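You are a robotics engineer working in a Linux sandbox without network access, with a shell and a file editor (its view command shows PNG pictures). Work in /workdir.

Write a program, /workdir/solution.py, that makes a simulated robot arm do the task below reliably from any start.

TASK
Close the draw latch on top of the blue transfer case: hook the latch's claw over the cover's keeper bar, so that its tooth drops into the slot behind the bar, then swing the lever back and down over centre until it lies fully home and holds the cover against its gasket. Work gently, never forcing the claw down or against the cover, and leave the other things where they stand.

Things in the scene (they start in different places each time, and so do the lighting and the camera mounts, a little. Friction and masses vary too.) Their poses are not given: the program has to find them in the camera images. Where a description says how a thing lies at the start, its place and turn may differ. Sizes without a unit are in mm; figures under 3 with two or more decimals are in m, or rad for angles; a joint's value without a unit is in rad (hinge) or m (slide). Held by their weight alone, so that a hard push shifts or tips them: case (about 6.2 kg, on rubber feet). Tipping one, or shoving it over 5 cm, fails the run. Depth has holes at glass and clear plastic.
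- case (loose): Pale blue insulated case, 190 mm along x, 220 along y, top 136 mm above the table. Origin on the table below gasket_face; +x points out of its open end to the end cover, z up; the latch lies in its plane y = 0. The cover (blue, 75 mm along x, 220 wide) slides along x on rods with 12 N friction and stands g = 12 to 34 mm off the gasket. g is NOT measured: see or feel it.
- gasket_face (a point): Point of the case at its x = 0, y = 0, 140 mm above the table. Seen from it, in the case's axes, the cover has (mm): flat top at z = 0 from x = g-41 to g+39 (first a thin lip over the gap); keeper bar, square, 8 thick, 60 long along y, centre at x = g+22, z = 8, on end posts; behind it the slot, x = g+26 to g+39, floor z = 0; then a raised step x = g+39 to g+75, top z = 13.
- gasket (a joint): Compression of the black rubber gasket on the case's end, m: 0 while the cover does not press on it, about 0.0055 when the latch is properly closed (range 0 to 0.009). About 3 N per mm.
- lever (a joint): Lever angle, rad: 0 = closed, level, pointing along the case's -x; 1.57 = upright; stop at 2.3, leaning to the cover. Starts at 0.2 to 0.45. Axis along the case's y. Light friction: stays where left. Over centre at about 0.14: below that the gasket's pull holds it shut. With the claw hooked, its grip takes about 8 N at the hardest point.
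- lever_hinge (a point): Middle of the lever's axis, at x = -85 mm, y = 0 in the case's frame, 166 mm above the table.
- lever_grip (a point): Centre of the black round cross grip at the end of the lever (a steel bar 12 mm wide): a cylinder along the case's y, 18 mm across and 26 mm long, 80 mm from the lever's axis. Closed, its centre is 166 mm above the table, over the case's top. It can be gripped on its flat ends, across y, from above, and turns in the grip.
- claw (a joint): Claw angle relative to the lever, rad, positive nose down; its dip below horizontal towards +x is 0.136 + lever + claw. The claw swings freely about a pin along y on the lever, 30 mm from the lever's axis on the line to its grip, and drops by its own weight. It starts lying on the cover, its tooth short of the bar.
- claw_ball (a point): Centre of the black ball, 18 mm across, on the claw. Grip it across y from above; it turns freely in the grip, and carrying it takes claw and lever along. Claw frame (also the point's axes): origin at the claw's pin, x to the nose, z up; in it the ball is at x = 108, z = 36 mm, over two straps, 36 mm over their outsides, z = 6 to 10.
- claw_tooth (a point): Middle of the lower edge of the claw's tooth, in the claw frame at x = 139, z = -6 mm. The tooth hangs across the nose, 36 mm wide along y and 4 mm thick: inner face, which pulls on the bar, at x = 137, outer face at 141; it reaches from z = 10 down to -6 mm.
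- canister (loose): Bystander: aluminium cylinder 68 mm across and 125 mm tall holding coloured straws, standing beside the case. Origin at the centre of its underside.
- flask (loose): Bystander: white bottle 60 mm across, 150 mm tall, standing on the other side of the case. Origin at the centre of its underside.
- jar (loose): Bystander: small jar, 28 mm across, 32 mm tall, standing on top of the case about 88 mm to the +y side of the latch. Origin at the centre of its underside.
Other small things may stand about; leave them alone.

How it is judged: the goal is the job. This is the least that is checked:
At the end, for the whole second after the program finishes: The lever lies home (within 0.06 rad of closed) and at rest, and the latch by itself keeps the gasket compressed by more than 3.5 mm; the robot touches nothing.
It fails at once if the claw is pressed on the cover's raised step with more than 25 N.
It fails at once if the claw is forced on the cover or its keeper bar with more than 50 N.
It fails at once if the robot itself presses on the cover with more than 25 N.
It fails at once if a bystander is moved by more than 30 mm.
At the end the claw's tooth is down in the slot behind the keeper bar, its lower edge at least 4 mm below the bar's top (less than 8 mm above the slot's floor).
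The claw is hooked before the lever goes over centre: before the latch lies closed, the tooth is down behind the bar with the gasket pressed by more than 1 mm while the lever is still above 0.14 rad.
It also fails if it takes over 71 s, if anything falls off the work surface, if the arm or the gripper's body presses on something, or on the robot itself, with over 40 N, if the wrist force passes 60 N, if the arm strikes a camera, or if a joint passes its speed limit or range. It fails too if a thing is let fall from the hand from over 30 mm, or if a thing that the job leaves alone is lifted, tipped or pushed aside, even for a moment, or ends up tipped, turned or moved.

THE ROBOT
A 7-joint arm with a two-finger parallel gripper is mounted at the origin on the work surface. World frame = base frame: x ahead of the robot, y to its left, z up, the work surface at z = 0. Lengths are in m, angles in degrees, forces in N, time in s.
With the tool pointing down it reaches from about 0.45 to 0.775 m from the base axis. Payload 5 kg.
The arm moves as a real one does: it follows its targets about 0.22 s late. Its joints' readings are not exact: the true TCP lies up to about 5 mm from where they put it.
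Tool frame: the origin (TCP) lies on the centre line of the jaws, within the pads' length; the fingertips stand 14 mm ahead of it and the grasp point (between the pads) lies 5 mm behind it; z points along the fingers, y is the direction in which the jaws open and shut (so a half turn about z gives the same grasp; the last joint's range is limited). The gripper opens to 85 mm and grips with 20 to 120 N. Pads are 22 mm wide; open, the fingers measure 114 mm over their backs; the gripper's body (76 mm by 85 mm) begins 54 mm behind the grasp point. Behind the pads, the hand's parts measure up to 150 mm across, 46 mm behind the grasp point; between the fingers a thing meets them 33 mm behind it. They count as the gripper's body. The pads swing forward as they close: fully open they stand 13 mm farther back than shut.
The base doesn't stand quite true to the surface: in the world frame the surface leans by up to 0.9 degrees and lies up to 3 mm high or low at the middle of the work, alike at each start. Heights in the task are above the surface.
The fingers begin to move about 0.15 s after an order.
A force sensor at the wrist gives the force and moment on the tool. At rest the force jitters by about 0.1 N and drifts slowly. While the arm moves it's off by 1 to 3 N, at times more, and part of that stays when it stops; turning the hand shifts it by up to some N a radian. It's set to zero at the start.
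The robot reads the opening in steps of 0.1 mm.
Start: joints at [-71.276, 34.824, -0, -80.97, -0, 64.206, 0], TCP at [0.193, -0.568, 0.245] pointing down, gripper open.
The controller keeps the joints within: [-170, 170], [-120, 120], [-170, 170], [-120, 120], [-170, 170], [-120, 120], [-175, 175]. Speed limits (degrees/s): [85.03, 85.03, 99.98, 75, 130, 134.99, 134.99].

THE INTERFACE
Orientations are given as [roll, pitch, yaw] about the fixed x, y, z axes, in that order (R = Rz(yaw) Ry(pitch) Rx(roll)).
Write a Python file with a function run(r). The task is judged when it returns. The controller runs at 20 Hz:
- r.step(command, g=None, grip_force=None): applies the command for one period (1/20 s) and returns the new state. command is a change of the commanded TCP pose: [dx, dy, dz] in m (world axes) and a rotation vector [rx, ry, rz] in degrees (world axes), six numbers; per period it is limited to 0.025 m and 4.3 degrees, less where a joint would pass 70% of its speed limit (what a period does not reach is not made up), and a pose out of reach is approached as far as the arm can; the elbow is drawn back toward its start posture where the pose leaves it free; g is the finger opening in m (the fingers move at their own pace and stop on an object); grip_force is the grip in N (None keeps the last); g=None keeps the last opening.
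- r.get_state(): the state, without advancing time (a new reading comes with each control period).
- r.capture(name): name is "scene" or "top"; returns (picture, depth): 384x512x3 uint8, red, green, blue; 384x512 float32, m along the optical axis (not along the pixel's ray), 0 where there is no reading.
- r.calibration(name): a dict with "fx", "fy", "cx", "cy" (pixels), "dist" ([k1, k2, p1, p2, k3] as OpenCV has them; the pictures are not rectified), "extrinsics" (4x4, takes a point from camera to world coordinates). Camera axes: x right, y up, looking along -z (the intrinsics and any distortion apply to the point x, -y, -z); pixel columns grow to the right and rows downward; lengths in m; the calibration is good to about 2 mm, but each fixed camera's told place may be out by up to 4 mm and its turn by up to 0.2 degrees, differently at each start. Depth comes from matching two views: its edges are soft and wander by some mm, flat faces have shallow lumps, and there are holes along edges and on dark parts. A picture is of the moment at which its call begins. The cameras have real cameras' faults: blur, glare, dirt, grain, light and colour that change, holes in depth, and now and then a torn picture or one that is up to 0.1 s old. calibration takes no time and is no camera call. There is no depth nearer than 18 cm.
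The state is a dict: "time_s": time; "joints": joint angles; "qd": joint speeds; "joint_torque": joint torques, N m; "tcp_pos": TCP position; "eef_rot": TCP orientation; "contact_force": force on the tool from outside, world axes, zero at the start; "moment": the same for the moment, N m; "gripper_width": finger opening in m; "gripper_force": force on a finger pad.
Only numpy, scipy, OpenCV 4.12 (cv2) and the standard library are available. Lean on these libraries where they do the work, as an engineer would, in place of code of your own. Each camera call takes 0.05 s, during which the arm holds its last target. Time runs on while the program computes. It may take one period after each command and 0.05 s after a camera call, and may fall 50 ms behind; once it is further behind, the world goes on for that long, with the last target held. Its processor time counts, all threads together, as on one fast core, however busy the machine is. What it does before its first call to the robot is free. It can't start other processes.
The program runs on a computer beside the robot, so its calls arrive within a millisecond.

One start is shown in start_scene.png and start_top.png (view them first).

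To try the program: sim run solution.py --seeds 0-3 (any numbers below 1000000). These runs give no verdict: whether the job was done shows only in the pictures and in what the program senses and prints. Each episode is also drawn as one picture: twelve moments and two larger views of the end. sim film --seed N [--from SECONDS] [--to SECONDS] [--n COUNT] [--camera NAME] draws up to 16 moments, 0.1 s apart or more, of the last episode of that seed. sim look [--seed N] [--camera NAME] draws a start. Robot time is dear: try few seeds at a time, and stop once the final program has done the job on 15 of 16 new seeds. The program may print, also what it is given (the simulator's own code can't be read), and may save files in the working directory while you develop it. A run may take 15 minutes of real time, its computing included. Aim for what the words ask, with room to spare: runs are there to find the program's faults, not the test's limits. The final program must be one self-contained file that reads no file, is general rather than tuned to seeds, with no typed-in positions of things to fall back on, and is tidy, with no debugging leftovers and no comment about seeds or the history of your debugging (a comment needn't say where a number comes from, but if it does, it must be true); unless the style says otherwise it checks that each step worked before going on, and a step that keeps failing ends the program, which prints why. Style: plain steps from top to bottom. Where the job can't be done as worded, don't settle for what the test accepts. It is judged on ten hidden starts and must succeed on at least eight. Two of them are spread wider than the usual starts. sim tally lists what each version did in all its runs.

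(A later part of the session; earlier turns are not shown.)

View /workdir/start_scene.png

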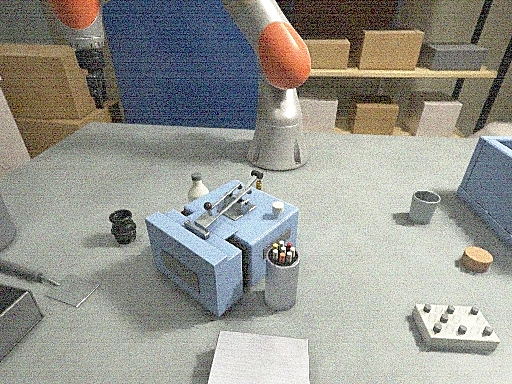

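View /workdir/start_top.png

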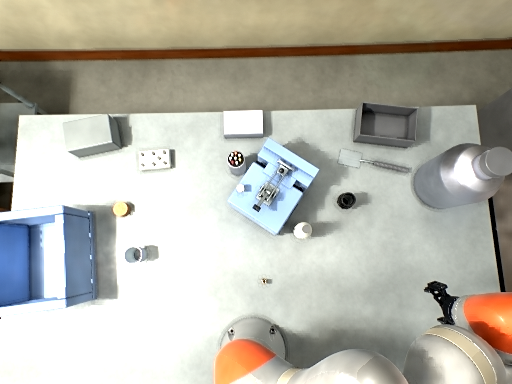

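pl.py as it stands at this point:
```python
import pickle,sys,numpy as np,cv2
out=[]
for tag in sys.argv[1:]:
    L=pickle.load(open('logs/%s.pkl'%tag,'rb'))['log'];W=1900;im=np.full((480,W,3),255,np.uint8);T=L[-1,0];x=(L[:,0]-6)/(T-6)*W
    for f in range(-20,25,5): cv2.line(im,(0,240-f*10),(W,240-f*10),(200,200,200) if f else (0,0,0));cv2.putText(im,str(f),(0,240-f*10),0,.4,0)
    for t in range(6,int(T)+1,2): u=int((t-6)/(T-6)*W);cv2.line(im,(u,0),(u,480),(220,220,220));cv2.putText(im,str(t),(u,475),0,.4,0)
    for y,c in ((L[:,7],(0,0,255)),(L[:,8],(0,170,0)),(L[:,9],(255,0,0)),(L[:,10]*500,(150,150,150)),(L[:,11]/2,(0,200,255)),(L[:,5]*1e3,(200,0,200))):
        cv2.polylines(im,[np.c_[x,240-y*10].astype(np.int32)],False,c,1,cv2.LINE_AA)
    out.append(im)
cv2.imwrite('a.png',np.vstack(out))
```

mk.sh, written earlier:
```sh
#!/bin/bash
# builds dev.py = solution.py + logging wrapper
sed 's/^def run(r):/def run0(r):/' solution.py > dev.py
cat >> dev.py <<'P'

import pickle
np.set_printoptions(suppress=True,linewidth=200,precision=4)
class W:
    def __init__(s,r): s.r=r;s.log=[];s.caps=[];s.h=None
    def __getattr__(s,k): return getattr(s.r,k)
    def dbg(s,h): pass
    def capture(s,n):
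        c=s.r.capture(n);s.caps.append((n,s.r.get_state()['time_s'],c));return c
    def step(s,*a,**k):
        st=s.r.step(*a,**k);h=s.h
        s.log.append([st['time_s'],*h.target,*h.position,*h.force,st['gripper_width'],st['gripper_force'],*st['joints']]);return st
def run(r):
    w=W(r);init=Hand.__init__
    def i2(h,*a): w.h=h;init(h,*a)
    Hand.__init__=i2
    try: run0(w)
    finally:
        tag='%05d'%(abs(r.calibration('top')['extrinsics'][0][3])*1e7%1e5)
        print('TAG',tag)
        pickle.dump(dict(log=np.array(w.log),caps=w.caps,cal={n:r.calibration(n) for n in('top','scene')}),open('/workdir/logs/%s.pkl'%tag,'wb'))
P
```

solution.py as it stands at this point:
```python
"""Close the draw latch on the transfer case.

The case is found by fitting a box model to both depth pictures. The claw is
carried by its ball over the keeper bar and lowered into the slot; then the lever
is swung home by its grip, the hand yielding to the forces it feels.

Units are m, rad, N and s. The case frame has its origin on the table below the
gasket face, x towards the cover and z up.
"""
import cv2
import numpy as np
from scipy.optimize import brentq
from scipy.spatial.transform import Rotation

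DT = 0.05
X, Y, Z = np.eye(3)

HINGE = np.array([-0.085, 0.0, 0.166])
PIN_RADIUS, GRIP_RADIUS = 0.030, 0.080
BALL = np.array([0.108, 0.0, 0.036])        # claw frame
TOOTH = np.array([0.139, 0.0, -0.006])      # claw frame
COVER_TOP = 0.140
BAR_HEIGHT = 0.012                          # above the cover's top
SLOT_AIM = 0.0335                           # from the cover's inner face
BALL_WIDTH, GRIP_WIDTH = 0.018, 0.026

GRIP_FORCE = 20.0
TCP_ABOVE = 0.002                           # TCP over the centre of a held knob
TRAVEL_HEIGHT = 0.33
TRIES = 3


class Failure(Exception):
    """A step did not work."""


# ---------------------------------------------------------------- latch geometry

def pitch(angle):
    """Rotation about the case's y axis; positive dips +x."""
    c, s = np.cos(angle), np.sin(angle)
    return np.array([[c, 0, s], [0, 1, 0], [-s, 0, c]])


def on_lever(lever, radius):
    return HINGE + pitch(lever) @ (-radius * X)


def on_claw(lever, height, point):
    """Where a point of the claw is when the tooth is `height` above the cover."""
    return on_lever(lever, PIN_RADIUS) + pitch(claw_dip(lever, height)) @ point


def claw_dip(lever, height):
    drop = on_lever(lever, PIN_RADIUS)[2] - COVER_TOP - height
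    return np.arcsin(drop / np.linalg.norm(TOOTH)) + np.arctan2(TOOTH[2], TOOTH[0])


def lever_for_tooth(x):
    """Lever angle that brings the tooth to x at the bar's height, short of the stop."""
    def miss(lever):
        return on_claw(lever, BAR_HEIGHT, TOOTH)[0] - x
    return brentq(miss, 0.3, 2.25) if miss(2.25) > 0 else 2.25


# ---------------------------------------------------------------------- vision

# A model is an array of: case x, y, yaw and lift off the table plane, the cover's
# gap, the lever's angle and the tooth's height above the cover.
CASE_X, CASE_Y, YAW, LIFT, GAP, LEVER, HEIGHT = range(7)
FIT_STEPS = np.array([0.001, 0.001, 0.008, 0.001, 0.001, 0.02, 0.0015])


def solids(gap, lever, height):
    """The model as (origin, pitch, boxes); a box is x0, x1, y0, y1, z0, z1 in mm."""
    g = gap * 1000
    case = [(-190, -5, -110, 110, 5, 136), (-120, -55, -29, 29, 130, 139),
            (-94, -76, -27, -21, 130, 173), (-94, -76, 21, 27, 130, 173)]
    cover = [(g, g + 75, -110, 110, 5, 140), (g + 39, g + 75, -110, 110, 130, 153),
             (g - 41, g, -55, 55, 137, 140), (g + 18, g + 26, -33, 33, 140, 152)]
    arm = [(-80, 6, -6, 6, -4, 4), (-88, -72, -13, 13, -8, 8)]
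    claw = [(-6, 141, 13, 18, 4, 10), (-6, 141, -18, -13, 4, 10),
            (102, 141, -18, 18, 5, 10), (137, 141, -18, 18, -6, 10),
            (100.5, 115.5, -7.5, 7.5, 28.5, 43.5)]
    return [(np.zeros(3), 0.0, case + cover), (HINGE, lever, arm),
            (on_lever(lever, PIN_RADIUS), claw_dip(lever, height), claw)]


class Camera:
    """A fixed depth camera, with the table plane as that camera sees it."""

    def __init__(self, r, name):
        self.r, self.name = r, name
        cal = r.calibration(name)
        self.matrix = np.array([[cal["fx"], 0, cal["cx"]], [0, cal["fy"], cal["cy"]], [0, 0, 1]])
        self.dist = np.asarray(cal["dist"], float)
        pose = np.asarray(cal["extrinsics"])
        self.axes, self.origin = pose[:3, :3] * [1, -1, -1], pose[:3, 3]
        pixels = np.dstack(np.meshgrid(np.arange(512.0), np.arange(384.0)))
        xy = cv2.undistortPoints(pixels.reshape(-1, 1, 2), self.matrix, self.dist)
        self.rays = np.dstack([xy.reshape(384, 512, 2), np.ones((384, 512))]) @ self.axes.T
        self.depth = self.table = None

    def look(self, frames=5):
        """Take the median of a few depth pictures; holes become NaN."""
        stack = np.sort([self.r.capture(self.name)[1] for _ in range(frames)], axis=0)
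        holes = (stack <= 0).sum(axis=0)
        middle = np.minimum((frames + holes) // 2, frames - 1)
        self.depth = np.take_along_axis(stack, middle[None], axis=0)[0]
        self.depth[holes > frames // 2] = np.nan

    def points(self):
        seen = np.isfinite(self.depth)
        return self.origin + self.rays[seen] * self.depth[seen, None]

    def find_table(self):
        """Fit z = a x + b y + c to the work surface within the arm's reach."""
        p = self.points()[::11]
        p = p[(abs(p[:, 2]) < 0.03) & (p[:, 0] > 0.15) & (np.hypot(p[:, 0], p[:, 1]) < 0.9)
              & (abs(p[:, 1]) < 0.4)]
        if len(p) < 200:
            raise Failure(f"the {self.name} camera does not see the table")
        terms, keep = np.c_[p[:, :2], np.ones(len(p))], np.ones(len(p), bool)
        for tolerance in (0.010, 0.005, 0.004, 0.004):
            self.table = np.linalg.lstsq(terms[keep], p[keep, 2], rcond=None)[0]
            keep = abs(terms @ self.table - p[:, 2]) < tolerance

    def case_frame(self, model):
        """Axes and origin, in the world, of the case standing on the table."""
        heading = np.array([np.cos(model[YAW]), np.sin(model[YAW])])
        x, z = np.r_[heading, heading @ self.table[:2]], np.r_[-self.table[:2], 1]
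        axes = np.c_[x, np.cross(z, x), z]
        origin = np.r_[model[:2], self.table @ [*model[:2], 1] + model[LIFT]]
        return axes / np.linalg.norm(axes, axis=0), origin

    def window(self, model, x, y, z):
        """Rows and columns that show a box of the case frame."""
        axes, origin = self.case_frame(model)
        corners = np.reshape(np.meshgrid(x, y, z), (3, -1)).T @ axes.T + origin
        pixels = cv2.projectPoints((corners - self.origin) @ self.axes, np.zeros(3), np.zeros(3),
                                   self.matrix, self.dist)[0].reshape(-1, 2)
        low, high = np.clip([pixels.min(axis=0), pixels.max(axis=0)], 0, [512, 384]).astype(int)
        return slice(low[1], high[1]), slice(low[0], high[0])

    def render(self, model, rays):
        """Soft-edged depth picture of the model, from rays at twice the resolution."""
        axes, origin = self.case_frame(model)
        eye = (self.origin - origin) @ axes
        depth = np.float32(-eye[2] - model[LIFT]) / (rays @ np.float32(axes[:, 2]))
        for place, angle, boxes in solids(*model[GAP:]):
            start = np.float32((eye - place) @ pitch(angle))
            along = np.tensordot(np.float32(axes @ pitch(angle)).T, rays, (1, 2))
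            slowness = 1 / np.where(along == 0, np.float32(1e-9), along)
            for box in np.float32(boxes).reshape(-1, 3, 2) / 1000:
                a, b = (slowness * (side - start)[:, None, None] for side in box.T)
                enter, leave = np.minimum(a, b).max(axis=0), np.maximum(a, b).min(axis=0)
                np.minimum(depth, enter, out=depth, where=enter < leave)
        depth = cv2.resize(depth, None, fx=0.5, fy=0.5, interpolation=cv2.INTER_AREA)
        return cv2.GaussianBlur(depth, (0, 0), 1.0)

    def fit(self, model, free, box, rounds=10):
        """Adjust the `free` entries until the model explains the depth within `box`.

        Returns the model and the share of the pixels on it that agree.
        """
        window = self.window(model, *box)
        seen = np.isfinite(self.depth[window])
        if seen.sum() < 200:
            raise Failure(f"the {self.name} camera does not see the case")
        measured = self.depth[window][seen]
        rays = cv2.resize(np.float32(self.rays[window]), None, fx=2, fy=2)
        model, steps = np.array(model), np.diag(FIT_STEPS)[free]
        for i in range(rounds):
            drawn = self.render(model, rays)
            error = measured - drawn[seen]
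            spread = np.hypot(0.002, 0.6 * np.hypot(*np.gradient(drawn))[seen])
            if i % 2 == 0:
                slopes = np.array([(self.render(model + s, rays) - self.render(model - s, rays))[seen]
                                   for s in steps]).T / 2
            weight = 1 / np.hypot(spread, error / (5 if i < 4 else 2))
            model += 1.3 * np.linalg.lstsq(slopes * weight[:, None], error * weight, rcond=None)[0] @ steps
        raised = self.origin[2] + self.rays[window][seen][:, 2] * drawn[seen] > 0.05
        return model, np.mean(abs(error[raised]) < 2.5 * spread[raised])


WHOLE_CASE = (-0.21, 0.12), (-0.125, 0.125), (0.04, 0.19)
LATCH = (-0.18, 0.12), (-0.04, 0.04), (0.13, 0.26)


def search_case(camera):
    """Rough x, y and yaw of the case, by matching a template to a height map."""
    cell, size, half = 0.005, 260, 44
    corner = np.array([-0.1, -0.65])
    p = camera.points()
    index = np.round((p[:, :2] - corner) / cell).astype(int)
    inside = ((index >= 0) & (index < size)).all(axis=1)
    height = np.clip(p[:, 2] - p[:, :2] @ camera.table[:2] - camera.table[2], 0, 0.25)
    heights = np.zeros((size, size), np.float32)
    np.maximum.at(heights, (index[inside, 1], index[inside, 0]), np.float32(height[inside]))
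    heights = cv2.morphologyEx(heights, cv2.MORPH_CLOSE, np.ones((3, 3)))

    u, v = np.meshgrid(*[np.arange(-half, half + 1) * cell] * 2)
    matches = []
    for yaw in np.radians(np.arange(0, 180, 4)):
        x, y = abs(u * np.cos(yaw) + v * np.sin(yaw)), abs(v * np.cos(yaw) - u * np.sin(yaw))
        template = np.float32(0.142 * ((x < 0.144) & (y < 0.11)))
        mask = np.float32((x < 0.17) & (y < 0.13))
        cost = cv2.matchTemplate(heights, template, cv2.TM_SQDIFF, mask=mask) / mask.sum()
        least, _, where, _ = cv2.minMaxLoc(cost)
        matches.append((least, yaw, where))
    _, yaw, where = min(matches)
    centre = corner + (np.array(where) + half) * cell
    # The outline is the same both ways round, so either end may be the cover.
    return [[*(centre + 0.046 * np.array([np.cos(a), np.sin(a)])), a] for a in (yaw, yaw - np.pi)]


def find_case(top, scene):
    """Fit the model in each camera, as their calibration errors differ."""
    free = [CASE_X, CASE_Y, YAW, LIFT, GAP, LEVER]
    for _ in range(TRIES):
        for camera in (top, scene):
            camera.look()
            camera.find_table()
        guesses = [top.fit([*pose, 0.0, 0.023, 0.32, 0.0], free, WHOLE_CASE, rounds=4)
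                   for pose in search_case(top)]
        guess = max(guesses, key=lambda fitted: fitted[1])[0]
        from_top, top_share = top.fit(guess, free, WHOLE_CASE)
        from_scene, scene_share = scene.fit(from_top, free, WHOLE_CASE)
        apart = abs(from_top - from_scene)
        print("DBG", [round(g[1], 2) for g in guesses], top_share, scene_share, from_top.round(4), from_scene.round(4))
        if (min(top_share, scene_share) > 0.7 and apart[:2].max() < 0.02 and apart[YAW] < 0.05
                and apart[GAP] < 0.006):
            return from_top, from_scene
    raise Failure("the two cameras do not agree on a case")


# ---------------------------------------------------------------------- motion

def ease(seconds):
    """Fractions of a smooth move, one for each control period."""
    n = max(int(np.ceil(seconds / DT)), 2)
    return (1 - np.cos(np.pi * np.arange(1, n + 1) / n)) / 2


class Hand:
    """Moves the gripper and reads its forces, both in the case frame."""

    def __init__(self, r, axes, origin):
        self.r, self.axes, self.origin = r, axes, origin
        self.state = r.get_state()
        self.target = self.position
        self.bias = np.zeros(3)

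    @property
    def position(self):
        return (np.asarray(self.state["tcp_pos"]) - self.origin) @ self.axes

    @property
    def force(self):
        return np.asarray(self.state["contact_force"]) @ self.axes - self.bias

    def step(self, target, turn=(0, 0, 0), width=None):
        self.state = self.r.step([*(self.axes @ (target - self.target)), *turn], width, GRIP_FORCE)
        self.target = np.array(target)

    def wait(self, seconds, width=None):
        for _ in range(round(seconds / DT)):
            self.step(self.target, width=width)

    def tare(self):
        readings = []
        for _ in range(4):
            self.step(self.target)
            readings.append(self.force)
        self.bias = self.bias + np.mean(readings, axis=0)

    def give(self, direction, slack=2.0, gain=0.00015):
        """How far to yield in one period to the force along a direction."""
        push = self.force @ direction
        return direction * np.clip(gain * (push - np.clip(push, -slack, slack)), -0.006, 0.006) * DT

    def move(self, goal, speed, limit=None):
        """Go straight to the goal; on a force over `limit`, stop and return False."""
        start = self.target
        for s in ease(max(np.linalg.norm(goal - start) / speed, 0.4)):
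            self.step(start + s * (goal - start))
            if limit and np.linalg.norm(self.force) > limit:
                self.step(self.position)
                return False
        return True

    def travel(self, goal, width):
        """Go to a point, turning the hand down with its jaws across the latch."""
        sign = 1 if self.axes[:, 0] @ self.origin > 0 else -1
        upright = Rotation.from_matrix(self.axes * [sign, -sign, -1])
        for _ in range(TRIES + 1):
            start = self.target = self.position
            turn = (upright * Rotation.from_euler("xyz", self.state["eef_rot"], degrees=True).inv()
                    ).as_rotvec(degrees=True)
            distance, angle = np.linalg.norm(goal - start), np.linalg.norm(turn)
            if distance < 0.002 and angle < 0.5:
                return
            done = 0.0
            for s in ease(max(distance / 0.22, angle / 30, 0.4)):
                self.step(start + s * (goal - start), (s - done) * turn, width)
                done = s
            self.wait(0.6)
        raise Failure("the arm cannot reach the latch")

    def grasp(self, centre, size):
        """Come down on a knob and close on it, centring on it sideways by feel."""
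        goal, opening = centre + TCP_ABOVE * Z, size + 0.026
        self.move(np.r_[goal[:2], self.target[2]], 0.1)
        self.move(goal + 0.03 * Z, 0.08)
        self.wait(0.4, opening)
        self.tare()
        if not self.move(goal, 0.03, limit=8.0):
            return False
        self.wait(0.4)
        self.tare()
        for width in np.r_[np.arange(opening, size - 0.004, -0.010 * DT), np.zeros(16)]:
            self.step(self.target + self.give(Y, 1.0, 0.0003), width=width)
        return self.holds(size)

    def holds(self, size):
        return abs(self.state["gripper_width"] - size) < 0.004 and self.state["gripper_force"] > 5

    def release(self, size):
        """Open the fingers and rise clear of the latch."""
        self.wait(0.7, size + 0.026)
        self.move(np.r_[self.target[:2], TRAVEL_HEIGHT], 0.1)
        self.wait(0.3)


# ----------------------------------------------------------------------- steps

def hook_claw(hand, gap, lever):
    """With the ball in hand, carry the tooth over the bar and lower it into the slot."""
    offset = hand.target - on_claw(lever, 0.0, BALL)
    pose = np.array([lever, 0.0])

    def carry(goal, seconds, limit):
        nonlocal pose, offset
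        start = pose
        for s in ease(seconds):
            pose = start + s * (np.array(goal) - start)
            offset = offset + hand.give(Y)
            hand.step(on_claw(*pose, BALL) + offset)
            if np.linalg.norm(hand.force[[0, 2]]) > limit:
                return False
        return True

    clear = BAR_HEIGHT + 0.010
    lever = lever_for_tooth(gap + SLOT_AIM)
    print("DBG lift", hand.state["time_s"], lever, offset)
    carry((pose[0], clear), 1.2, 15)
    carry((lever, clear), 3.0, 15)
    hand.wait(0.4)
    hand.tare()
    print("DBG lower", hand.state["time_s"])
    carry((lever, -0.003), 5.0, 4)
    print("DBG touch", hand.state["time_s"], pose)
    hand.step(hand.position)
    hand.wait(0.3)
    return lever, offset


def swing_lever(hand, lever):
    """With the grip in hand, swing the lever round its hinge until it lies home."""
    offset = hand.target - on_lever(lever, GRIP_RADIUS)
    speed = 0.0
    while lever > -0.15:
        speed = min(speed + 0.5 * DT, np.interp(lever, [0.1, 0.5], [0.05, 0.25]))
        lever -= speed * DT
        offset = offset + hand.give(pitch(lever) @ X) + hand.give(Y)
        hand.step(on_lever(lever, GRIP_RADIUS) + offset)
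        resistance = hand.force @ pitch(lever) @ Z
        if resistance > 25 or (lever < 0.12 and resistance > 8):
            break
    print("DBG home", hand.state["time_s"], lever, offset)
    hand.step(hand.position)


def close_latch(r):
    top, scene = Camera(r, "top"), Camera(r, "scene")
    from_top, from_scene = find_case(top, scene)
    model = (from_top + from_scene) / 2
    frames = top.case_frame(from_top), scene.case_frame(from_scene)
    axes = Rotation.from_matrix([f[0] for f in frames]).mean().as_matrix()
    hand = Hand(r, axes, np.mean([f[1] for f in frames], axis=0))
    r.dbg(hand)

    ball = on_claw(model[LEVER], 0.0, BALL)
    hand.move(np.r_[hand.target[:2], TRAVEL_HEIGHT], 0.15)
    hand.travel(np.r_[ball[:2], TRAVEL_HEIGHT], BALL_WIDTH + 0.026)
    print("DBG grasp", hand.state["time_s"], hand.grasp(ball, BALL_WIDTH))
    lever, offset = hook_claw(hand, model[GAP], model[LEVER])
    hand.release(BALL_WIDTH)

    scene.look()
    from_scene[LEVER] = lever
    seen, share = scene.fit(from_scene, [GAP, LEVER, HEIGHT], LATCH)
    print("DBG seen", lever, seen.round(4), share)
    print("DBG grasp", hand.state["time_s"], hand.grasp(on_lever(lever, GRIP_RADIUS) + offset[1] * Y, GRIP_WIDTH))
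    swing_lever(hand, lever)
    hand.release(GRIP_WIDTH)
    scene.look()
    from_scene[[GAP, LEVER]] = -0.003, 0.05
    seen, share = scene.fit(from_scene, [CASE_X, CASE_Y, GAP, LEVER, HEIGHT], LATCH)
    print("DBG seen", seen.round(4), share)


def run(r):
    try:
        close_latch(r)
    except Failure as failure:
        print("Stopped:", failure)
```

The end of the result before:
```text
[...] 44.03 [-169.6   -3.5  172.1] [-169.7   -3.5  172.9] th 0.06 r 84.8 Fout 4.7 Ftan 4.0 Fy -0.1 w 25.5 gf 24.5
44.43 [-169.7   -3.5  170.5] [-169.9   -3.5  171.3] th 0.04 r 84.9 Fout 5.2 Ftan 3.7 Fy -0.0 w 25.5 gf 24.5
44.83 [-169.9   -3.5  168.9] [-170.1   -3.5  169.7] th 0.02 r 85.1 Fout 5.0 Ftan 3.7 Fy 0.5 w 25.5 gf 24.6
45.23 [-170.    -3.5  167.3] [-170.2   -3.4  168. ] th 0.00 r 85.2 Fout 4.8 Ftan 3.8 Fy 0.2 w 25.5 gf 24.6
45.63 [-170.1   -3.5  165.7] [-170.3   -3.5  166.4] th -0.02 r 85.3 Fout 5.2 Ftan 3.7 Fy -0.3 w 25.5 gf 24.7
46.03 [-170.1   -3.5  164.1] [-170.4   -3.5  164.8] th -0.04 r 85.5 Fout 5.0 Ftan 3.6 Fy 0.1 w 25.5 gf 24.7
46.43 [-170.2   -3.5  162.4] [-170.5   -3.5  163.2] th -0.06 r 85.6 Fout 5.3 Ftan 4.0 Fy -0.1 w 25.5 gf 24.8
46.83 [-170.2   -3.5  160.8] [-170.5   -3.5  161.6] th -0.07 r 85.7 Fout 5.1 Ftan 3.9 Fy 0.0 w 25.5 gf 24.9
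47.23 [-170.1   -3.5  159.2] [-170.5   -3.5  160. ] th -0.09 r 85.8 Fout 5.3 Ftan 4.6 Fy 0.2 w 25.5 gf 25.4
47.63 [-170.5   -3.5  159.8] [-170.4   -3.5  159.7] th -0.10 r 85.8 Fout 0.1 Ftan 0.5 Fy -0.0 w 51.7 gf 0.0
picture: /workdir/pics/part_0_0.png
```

```bash
cd /workdir; python3 -c "
import cv2;a=cv2.imread('pics/part_0_0.png');print(a.shape)"
```

View /workdir/pics/part_0_0.png

```text
(900, 1200, 3)
```

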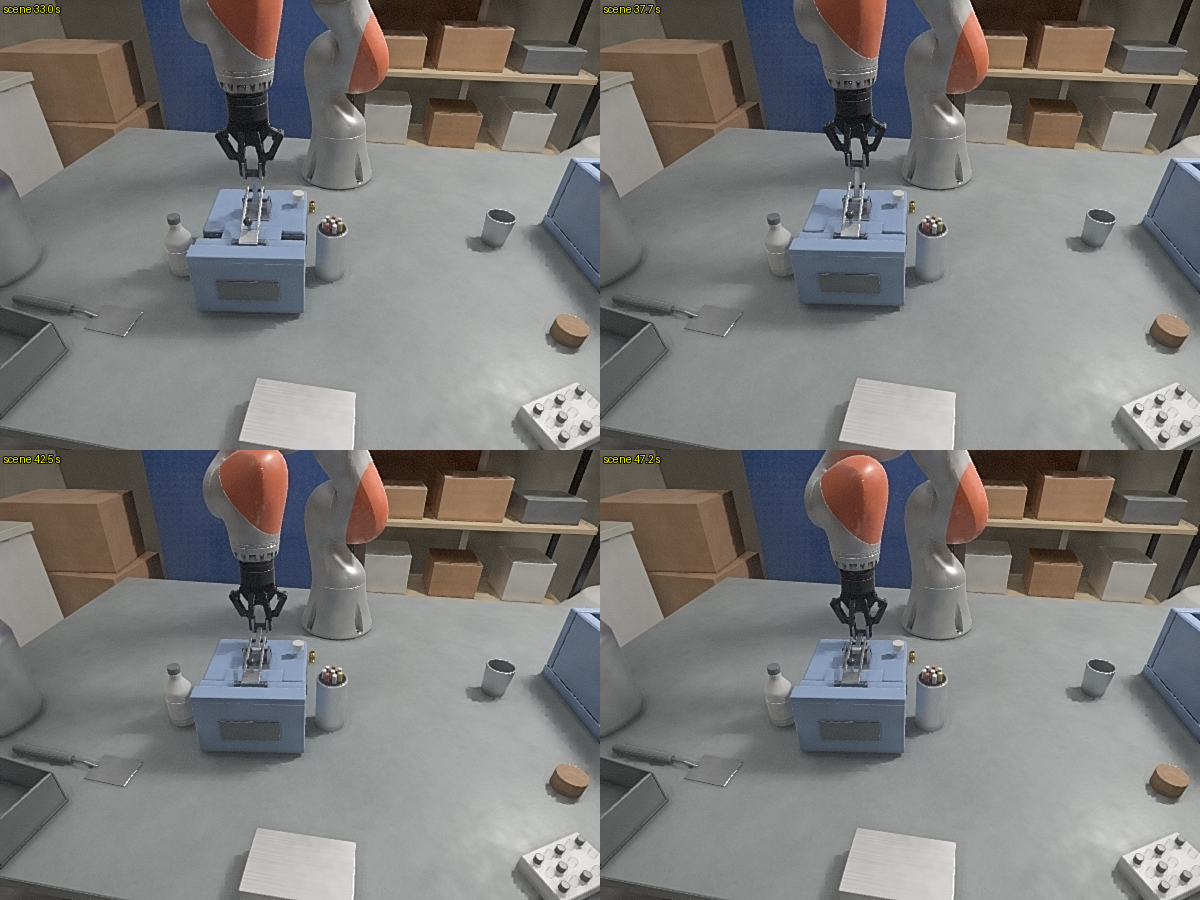

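```bash
cd /workdir; python3 - <<'E'
s=open('solution.py').read()
i=s.index("    def move(self, goal")
s=s[:i]+'''    def stop(self):
        """Drop the part of the target that the arm has not yet caught up with."""
        self.step(self.position)

    def move(self, goal, speed, limit=np.inf):
        """Go straight to the goal; on a force over `limit`, stop and return False."""
        start = self.target
        for s in ease(max(np.linalg.norm(goal - start) / speed, 0.3)):
            self.step(start + s * (goal - start))
            if np.linalg.norm(self.force) > limit:
                self.stop()
                return False
        return True

    def lean_for(self, point):
        """Lean about the jaws' axis that keeps the wrist within reach at a point."""
        reach = np.linalg.norm((self.origin + self.axes @ point)[:2])
        return self.outward * np.clip((np.clip(reach, *REACH) - reach) / HAND_LENGTH, -0.17, 0.35)

    def hover(self, point, lean, width):
        """Go above a point, with the hand pointing down and its jaws across the latch."""
        goal = np.r_[point[:2], TRAVEL_HEIGHT]
        wanted = Rotation.from_matrix(self.axes @ pitch(lean) * [self.outward, -self.outward, -1])
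        for _ in range(TRIES + 1):
            start = self.target = self.position
            present = Rotation.from_euler("xyz", self.state["eef_rot"], degrees=True)
            turn = (wanted * present.inv()).as_rotvec(degrees=True)
            distance, angle = np.linalg.norm(goal - start), np.linalg.norm(turn)
            if distance < 0.002 and angle < 0.5:
                return
            done = 0.0
            for s in ease(max(distance / 0.25, angle / 30, min(distance / 0.08, 1.0), 0.3)):
                self.step(start + s * (goal - start), (s - done) * turn, width)
                done = s
            self.wait(0.5)
        raise Failure("the arm cannot reach the latch")

    def grasp(self, centre, size):
        """Come down on a knob and close on it, centring on it sideways by feel."""
        for nudge in (0.0, -0.006, 0.006):
            goal, width = centre + TCP_ABOVE * Z + nudge * X, size + JAW_ROOM
            self.move(goal + 0.028 * Z, 0.08)
            self.wait(0.3, width)
            self.tare()
            if self.move(goal, 0.03, limit=8.0):
                self.wait(0.3)
                self.tare()
                for _ in range(round(6.0 / DT)):
                    if abs(self.force[1]) < 3.0:
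                        width -= 0.012 * DT
                    self.step(self.target + self.give(Y, 0.7, 0.0005), width=max(width, 0.0))
                    if width < size - 0.007:
                        break
                for _ in range(10):
                    self.step(self.target + self.give(Y, 0.7, 0.0003), width=0.0)
                if self.holds(size):
                    return
            print("DBG grasp failed", self.state["time_s"], self.state["gripper_width"], self.force)
            self.wait(0.6, size + JAW_ROOM)
        raise Failure(f"no hold on the {size * 1000:.0f} mm knob")

    def holds(self, size):
        return abs(self.state["gripper_width"] - size) < 0.004 and self.state["gripper_force"] > 5

    def release(self, size):
        """Open the fingers and rise clear of the latch."""
        self.wait(0.6, size + JAW_ROOM)
        self.move(np.r_[self.target[:2], TRAVEL_HEIGHT], 0.1)
        self.wait(0.4)


# ----------------------------------------------------------------------- steps

def hook_claw(hand, gap, lever, height):
    """With the ball in hand, carry the tooth over the bar and lower it into the slot.

    The moves are relative to where the ball was taken, so that the errors of the
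    cameras and the arm cancel. Returns the lever's angle.
    """
    pose = np.array([lever, height])
    offset = hand.target - on_claw(*pose, BALL)

    def carry(goal, seconds, limit):
        """Move to a lever angle and tooth height, or until something resists."""
        nonlocal pose, offset
        start = pose
        for s in ease(seconds):
            pose = start + s * (goal - start)
            offset = offset + hand.give(Y)
            hand.step(on_claw(*pose, BALL) + offset)
            if np.linalg.norm(hand.force[[0, 2]]) > limit:
                hand.stop()
                pose = fsolve(lambda p: (on_claw(*p, BALL) + offset - hand.target)[[0, 2]], pose)
                return

    for nudge in (0.0, -0.004, 0.004):
        lever = lever_for_tooth(gap + SLOT_AIM + nudge)
        carry((pose[0], CARRY_HEIGHT), 1.0, 15.0)
        if pose[1] < CARRY_HEIGHT - 0.002:
            raise Failure("the claw does not lift")
        carry((lever, CARRY_HEIGHT), 0.6 + 1.2 * abs(lever - pose[0]), 10.0)
        if abs(pose[0] - lever) > 0.25:
            raise Failure("the claw is blocked on its way over the bar")
        hand.wait(0.3)
        hand.tare()
        carry((pose[0], 0.0), 3.5, 4.0)
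        hand.wait(0.3)
        print("DBG lowered", hand.state["time_s"], lever, pose, offset, hand.force)
        if not hand.holds(BALL_WIDTH):
            raise Failure("the ball slipped out of the hand")
        if pose[1] < 0.005:
            return pose[0]
    raise Failure("the tooth does not find the slot")


def swing_lever(hand, lever):
    """With the grip in hand, swing the lever round its hinge until it meets its rest.

    The grip creeps in the pads as it turns, so the hand yields across the arc, and
    home is told from the sudden rise in resistance rather than from the angle.
    """
    offset = hand.target - on_lever(lever, GRIP_RADIUS)
    speed, felt = 0.0, []
    while lever > -0.3:
        speed = min(speed + 0.5 * DT, np.interp(lever, [0.05, 0.4], [0.06, 0.3]))
        lever -= speed * DT
        offset = offset + hand.give(pitch(lever) @ X, 1.5, 0.0002) + hand.give(Y)
        hand.step(on_lever(lever, GRIP_RADIUS) + offset)
        felt.append(hand.force @ pitch(lever) @ Z)
        if np.linalg.norm(hand.force) > 28.0:
            hand.stop()
            raise Failure("the lever is too stiff to close gently")
        at_rest = lever < 0.2 and len(felt) > 20 and felt[-1] > np.median(felt[-20:]) + 4.0
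        if at_rest or not hand.holds(GRIP_WIDTH):
            break
    print("DBG home", hand.state["time_s"], lever, offset, max(felt), felt[-1], hand.state["gripper_width"])
    hand.stop()


def close_latch(r):
    # 1. Find the case, the cover's gap and the lever's angle.
    top, scene = Camera(r, "top"), Camera(r, "scene")
    from_top, from_scene = find_case(top, scene)
    gap, lever, height = (from_top + from_scene)[GAP:] / 2
    axes, origins = zip(top.case_frame(from_top), scene.case_frame(from_scene))
    hand = Hand(r, Rotation.from_matrix(axes).mean().as_matrix(), np.mean(origins, axis=0))

    def inspect(*expected):
        """Gap, lever angle and tooth height, as the scene camera now sees them."""
        scene.look()
        model, share = scene.fit([*from_scene[:GAP], *expected], [GAP, LEVER, HEIGHT], LATCH)
        print("DBG seen", np.array(expected), model[GAP:], share)
        if share < 0.7:
            raise Failure("the latch does not look as expected")
        return model[GAP:]

    # 2. Hook the claw over the bar.
    hand.move(np.r_[hand.target[:2], TRAVEL_HEIGHT], 0.1)
    hook_lean = hand.lean_for(on_claw(lever_for_tooth(gap + SLOT_AIM), 0.0, BALL))
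    swing_lean = hand.lean_for(on_lever(0.0, GRIP_RADIUS))
    side = np.zeros(3)
    for _ in range(TRIES):
        ball = on_claw(lever, height, BALL) + side
        hand.hover(ball, hook_lean, BALL_WIDTH + JAW_ROOM)
        hand.grasp(ball, BALL_WIDTH)
        lever = hook_claw(hand, gap, lever, height)
        side = hand.target[1] * Y
        hand.release(BALL_WIDTH)
        hand.hover(on_lever(lever, GRIP_RADIUS) + side, swing_lean, GRIP_WIDTH + JAW_ROOM)
        gap, lever, height = inspect(gap, lever, 0.0)
        if height < 0.007 and on_claw(lever, height, TOOTH)[0] > gap + 0.022:
            break
    else:
        raise Failure("the tooth does not stay behind the bar")

    # 3. Swing the lever home, let go, and see that the cover is drawn in.
    for _ in range(TRIES):
        hand.grasp(on_lever(lever, GRIP_RADIUS) + side, GRIP_WIDTH)
        swing_lever(hand, lever)
        hand.release(GRIP_WIDTH)
        gap, lever, height = inspect(-0.003, 0.05, 0.0)
        if lever < OVER_CENTRE:
            break
    else:
        raise Failure("the lever does not stay home")
    if gap > 0.0:
        raise Failure("the lever is home but the cover is not drawn in")


def run(r):
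    try:
        close_latch(r)
        print("The latch is closed.")
    except Failure as failure:
        print("Stopped:", failure)
'''
s=s.replace("import brentq","import brentq, fsolve")
s=s.replace('''TRAVEL_HEIGHT = 0.33
''','''JAW_ROOM = 0.026                            # opening beyond a knob's width
CARRY_HEIGHT = 0.021                        # of the tooth, above the cover's top
TRAVEL_HEIGHT = 0.30
REACH = 0.45, 0.765                         # from the base axis, hand pointing down
HAND_LENGTH = 0.285                         # from the wrist to the TCP
''').replace("BALL_WIDTH, GRIP_WIDTH = 0.018, 0.026\n","BALL_WIDTH, GRIP_WIDTH = 0.018, 0.026\nOVER_CENTRE = 0.14\n")
s=s.replace('''        self.bias = np.zeros(3)
''','''        self.bias = np.zeros(3)
        self.outward = 1 if axes[:, 0] @ origin > 0 else -1     # +x points away from the base
''')
s=s.replace('''        print("DBG", [round(g[1], 2) for g in guesses], top_share, scene_share, from_top.round(4), from_scene.round(4))''','''        print("DBG", round(top_share, 2), round(scene_share, 2), from_top, from_scene)''')
open('solution.py','w').write(s)
E
bash mk.sh; sim run dev.py --seeds 2,5,6,3 2>&1 | tee o.txt || true; python3 pl.py $(grep TAG o.txt | awk '{print $2}')
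```

View /workdir/a.png

```text
seed 2: ran (47.31 s, 1.16 s of it while the program computed)
  peaks (forces smoothed over 0.04 s; joint_speed as a share of its limit): {'wrist_N': 18.29, 'joint_speed': 0.46}
  printed:
    DBG 0.94 0.94 [ 0.6618 -0.0304  0.0751 -0.0004  0.0234  0.3493  0.    ] [ 0.6597 -0.0278  0.0842 -0.0012  0.0238  0.3591  0.    ]
    DBG lowered 22.2333 1.8959508611740767 [1.896 0.   ] [ 0.     -0.0044  0.002 ] [ 0.7958 -0.3051  4.423 ]
    DBG seen [0.0236 1.896  0.    ] [ 0.0237  1.8858 -0.0002] 0.9554167564074951
    DBG home 43.125 -0.17894210153780798 [-0.0088 -0.0046  0.0066] 12.283569813863188 12.283569813863188 0.025531
    DBG seen [-0.003  0.05   0.   ] [-0.0062 -0.001   0.0003] 0.9664099272571673
    The latch is closed.
    TAG 50768
seed 5: ran (43.28 s, 1.07 s of it while the program computed)
  peaks (forces smoothed over 0.04 s; joint_speed as a share of its limit): {'wrist_N': 14.79, 'joint_speed': 0.42}
  printed:
    DBG 0.95 0.95 [ 0.5875  0.046  -0.0594  0.0005  0.0118  0.2624  0.    ] [ 0.5872  0.0446 -0.0557  0.0001  0.0137  0.261   0.    ]
    DBG lowered 20.55 1.5470699144093647 [1.547  0.0002] [ 0.     -0.0017  0.002 ] [0.4108 0.531  4.4036]
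    DBG seen [0.0128 1.547  0.    ] [ 0.0136  1.5365 -0.0001] 0.9541442411194833
    DBG home 39.1833 -0.11679729941872005 [-0.0038 -0.0013  0.0035] 8.477013446738551 8.019972297416288 0.025652
    DBG seen [-0.003  0.05   0.   ] [-0.0044 -0.0088  0.0004] 0.9593161653321792
    The latch is closed.
    TAG 44094
seed 6: ran (47.96 s, 1.51 s of it while the program computed)
  peaks (forces smoothed over 0.04 s; joint_speed as a share of its limit): {'wrist_N': 19.62, 'joint_speed': 0.42}
  printed:
    DBG 0.95 0.93 [ 0.5865  0.042  -0.3158  0.0002  0.0337  0.3276  0.    ] [ 0.59    0.0431 -0.3232 -0.0001  0.0329  0.3308  0.    ]
    DBG lowered 21.625 2.2140832927273095 [2.2141 0.    ] [ 0.     -0.0016  0.002 ] [ 1.226  -0.2001  3.8507]
    DBG seen [0.0333 2.2141 0.    ] [ 0.0327  2.2167 -0.0006] 0.9415554532903819
    DBG home 43.7667 -0.17876520320450967 [-0.0071  0.0003  0.0046] 12.499436818553981 12.499436818553981 0.025531
    DBG seen [-0.003  0.05   0.   ] [-0.0056 -0.0171 -0.0003] 0.9616724738675958
    The latch is closed.
    TAG 24514
seed 3: ran (45.87 s, 2.22 s of it while the program computed)
  peaks (forces smoothed over 0.04 s; joint_speed as a share of its limit): {'wrist_N': 17.39, 'joint_speed': 0.47}
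  printed:
    DBG 0.94 0.96 [0.658  0.0785 0.5325 0.     0.0122 0.2994 0.    ] [0.6557 0.0803 0.533  0.0003 0.0151 0.3    0.    ]
    DBG lowered 22.7333 1.5759759429330091 [1.5757 0.0003] [ 0.     -0.0033  0.002 ] [-0.1469  1.3177  4.3225]
    DBG seen [0.0136 1.5757 0.    ] [0.0149 1.5865 0.0003] 0.94581550948777
    DBG home 41.6167 -0.11580936018738103 [-0.004  -0.0033  0.0035] 10.993233913725687 10.993233913725687 0.025531
    DBG seen [-0.003  0.05   0.   ] [-0.0044 -0.0246  0.0009] 0.9477461314196008
    The latch is closed.
    TAG 83280
seed 2 drawn, picture: /workdir/pics/film_15_2.png
seed 3 drawn, picture: /workdir/pics/film_15_3.png
seed 5 drawn, picture: /workdir/pics/film_15_5.png
seed 6 drawn, picture: /workdir/pics/film_15_6.png
4 run
```

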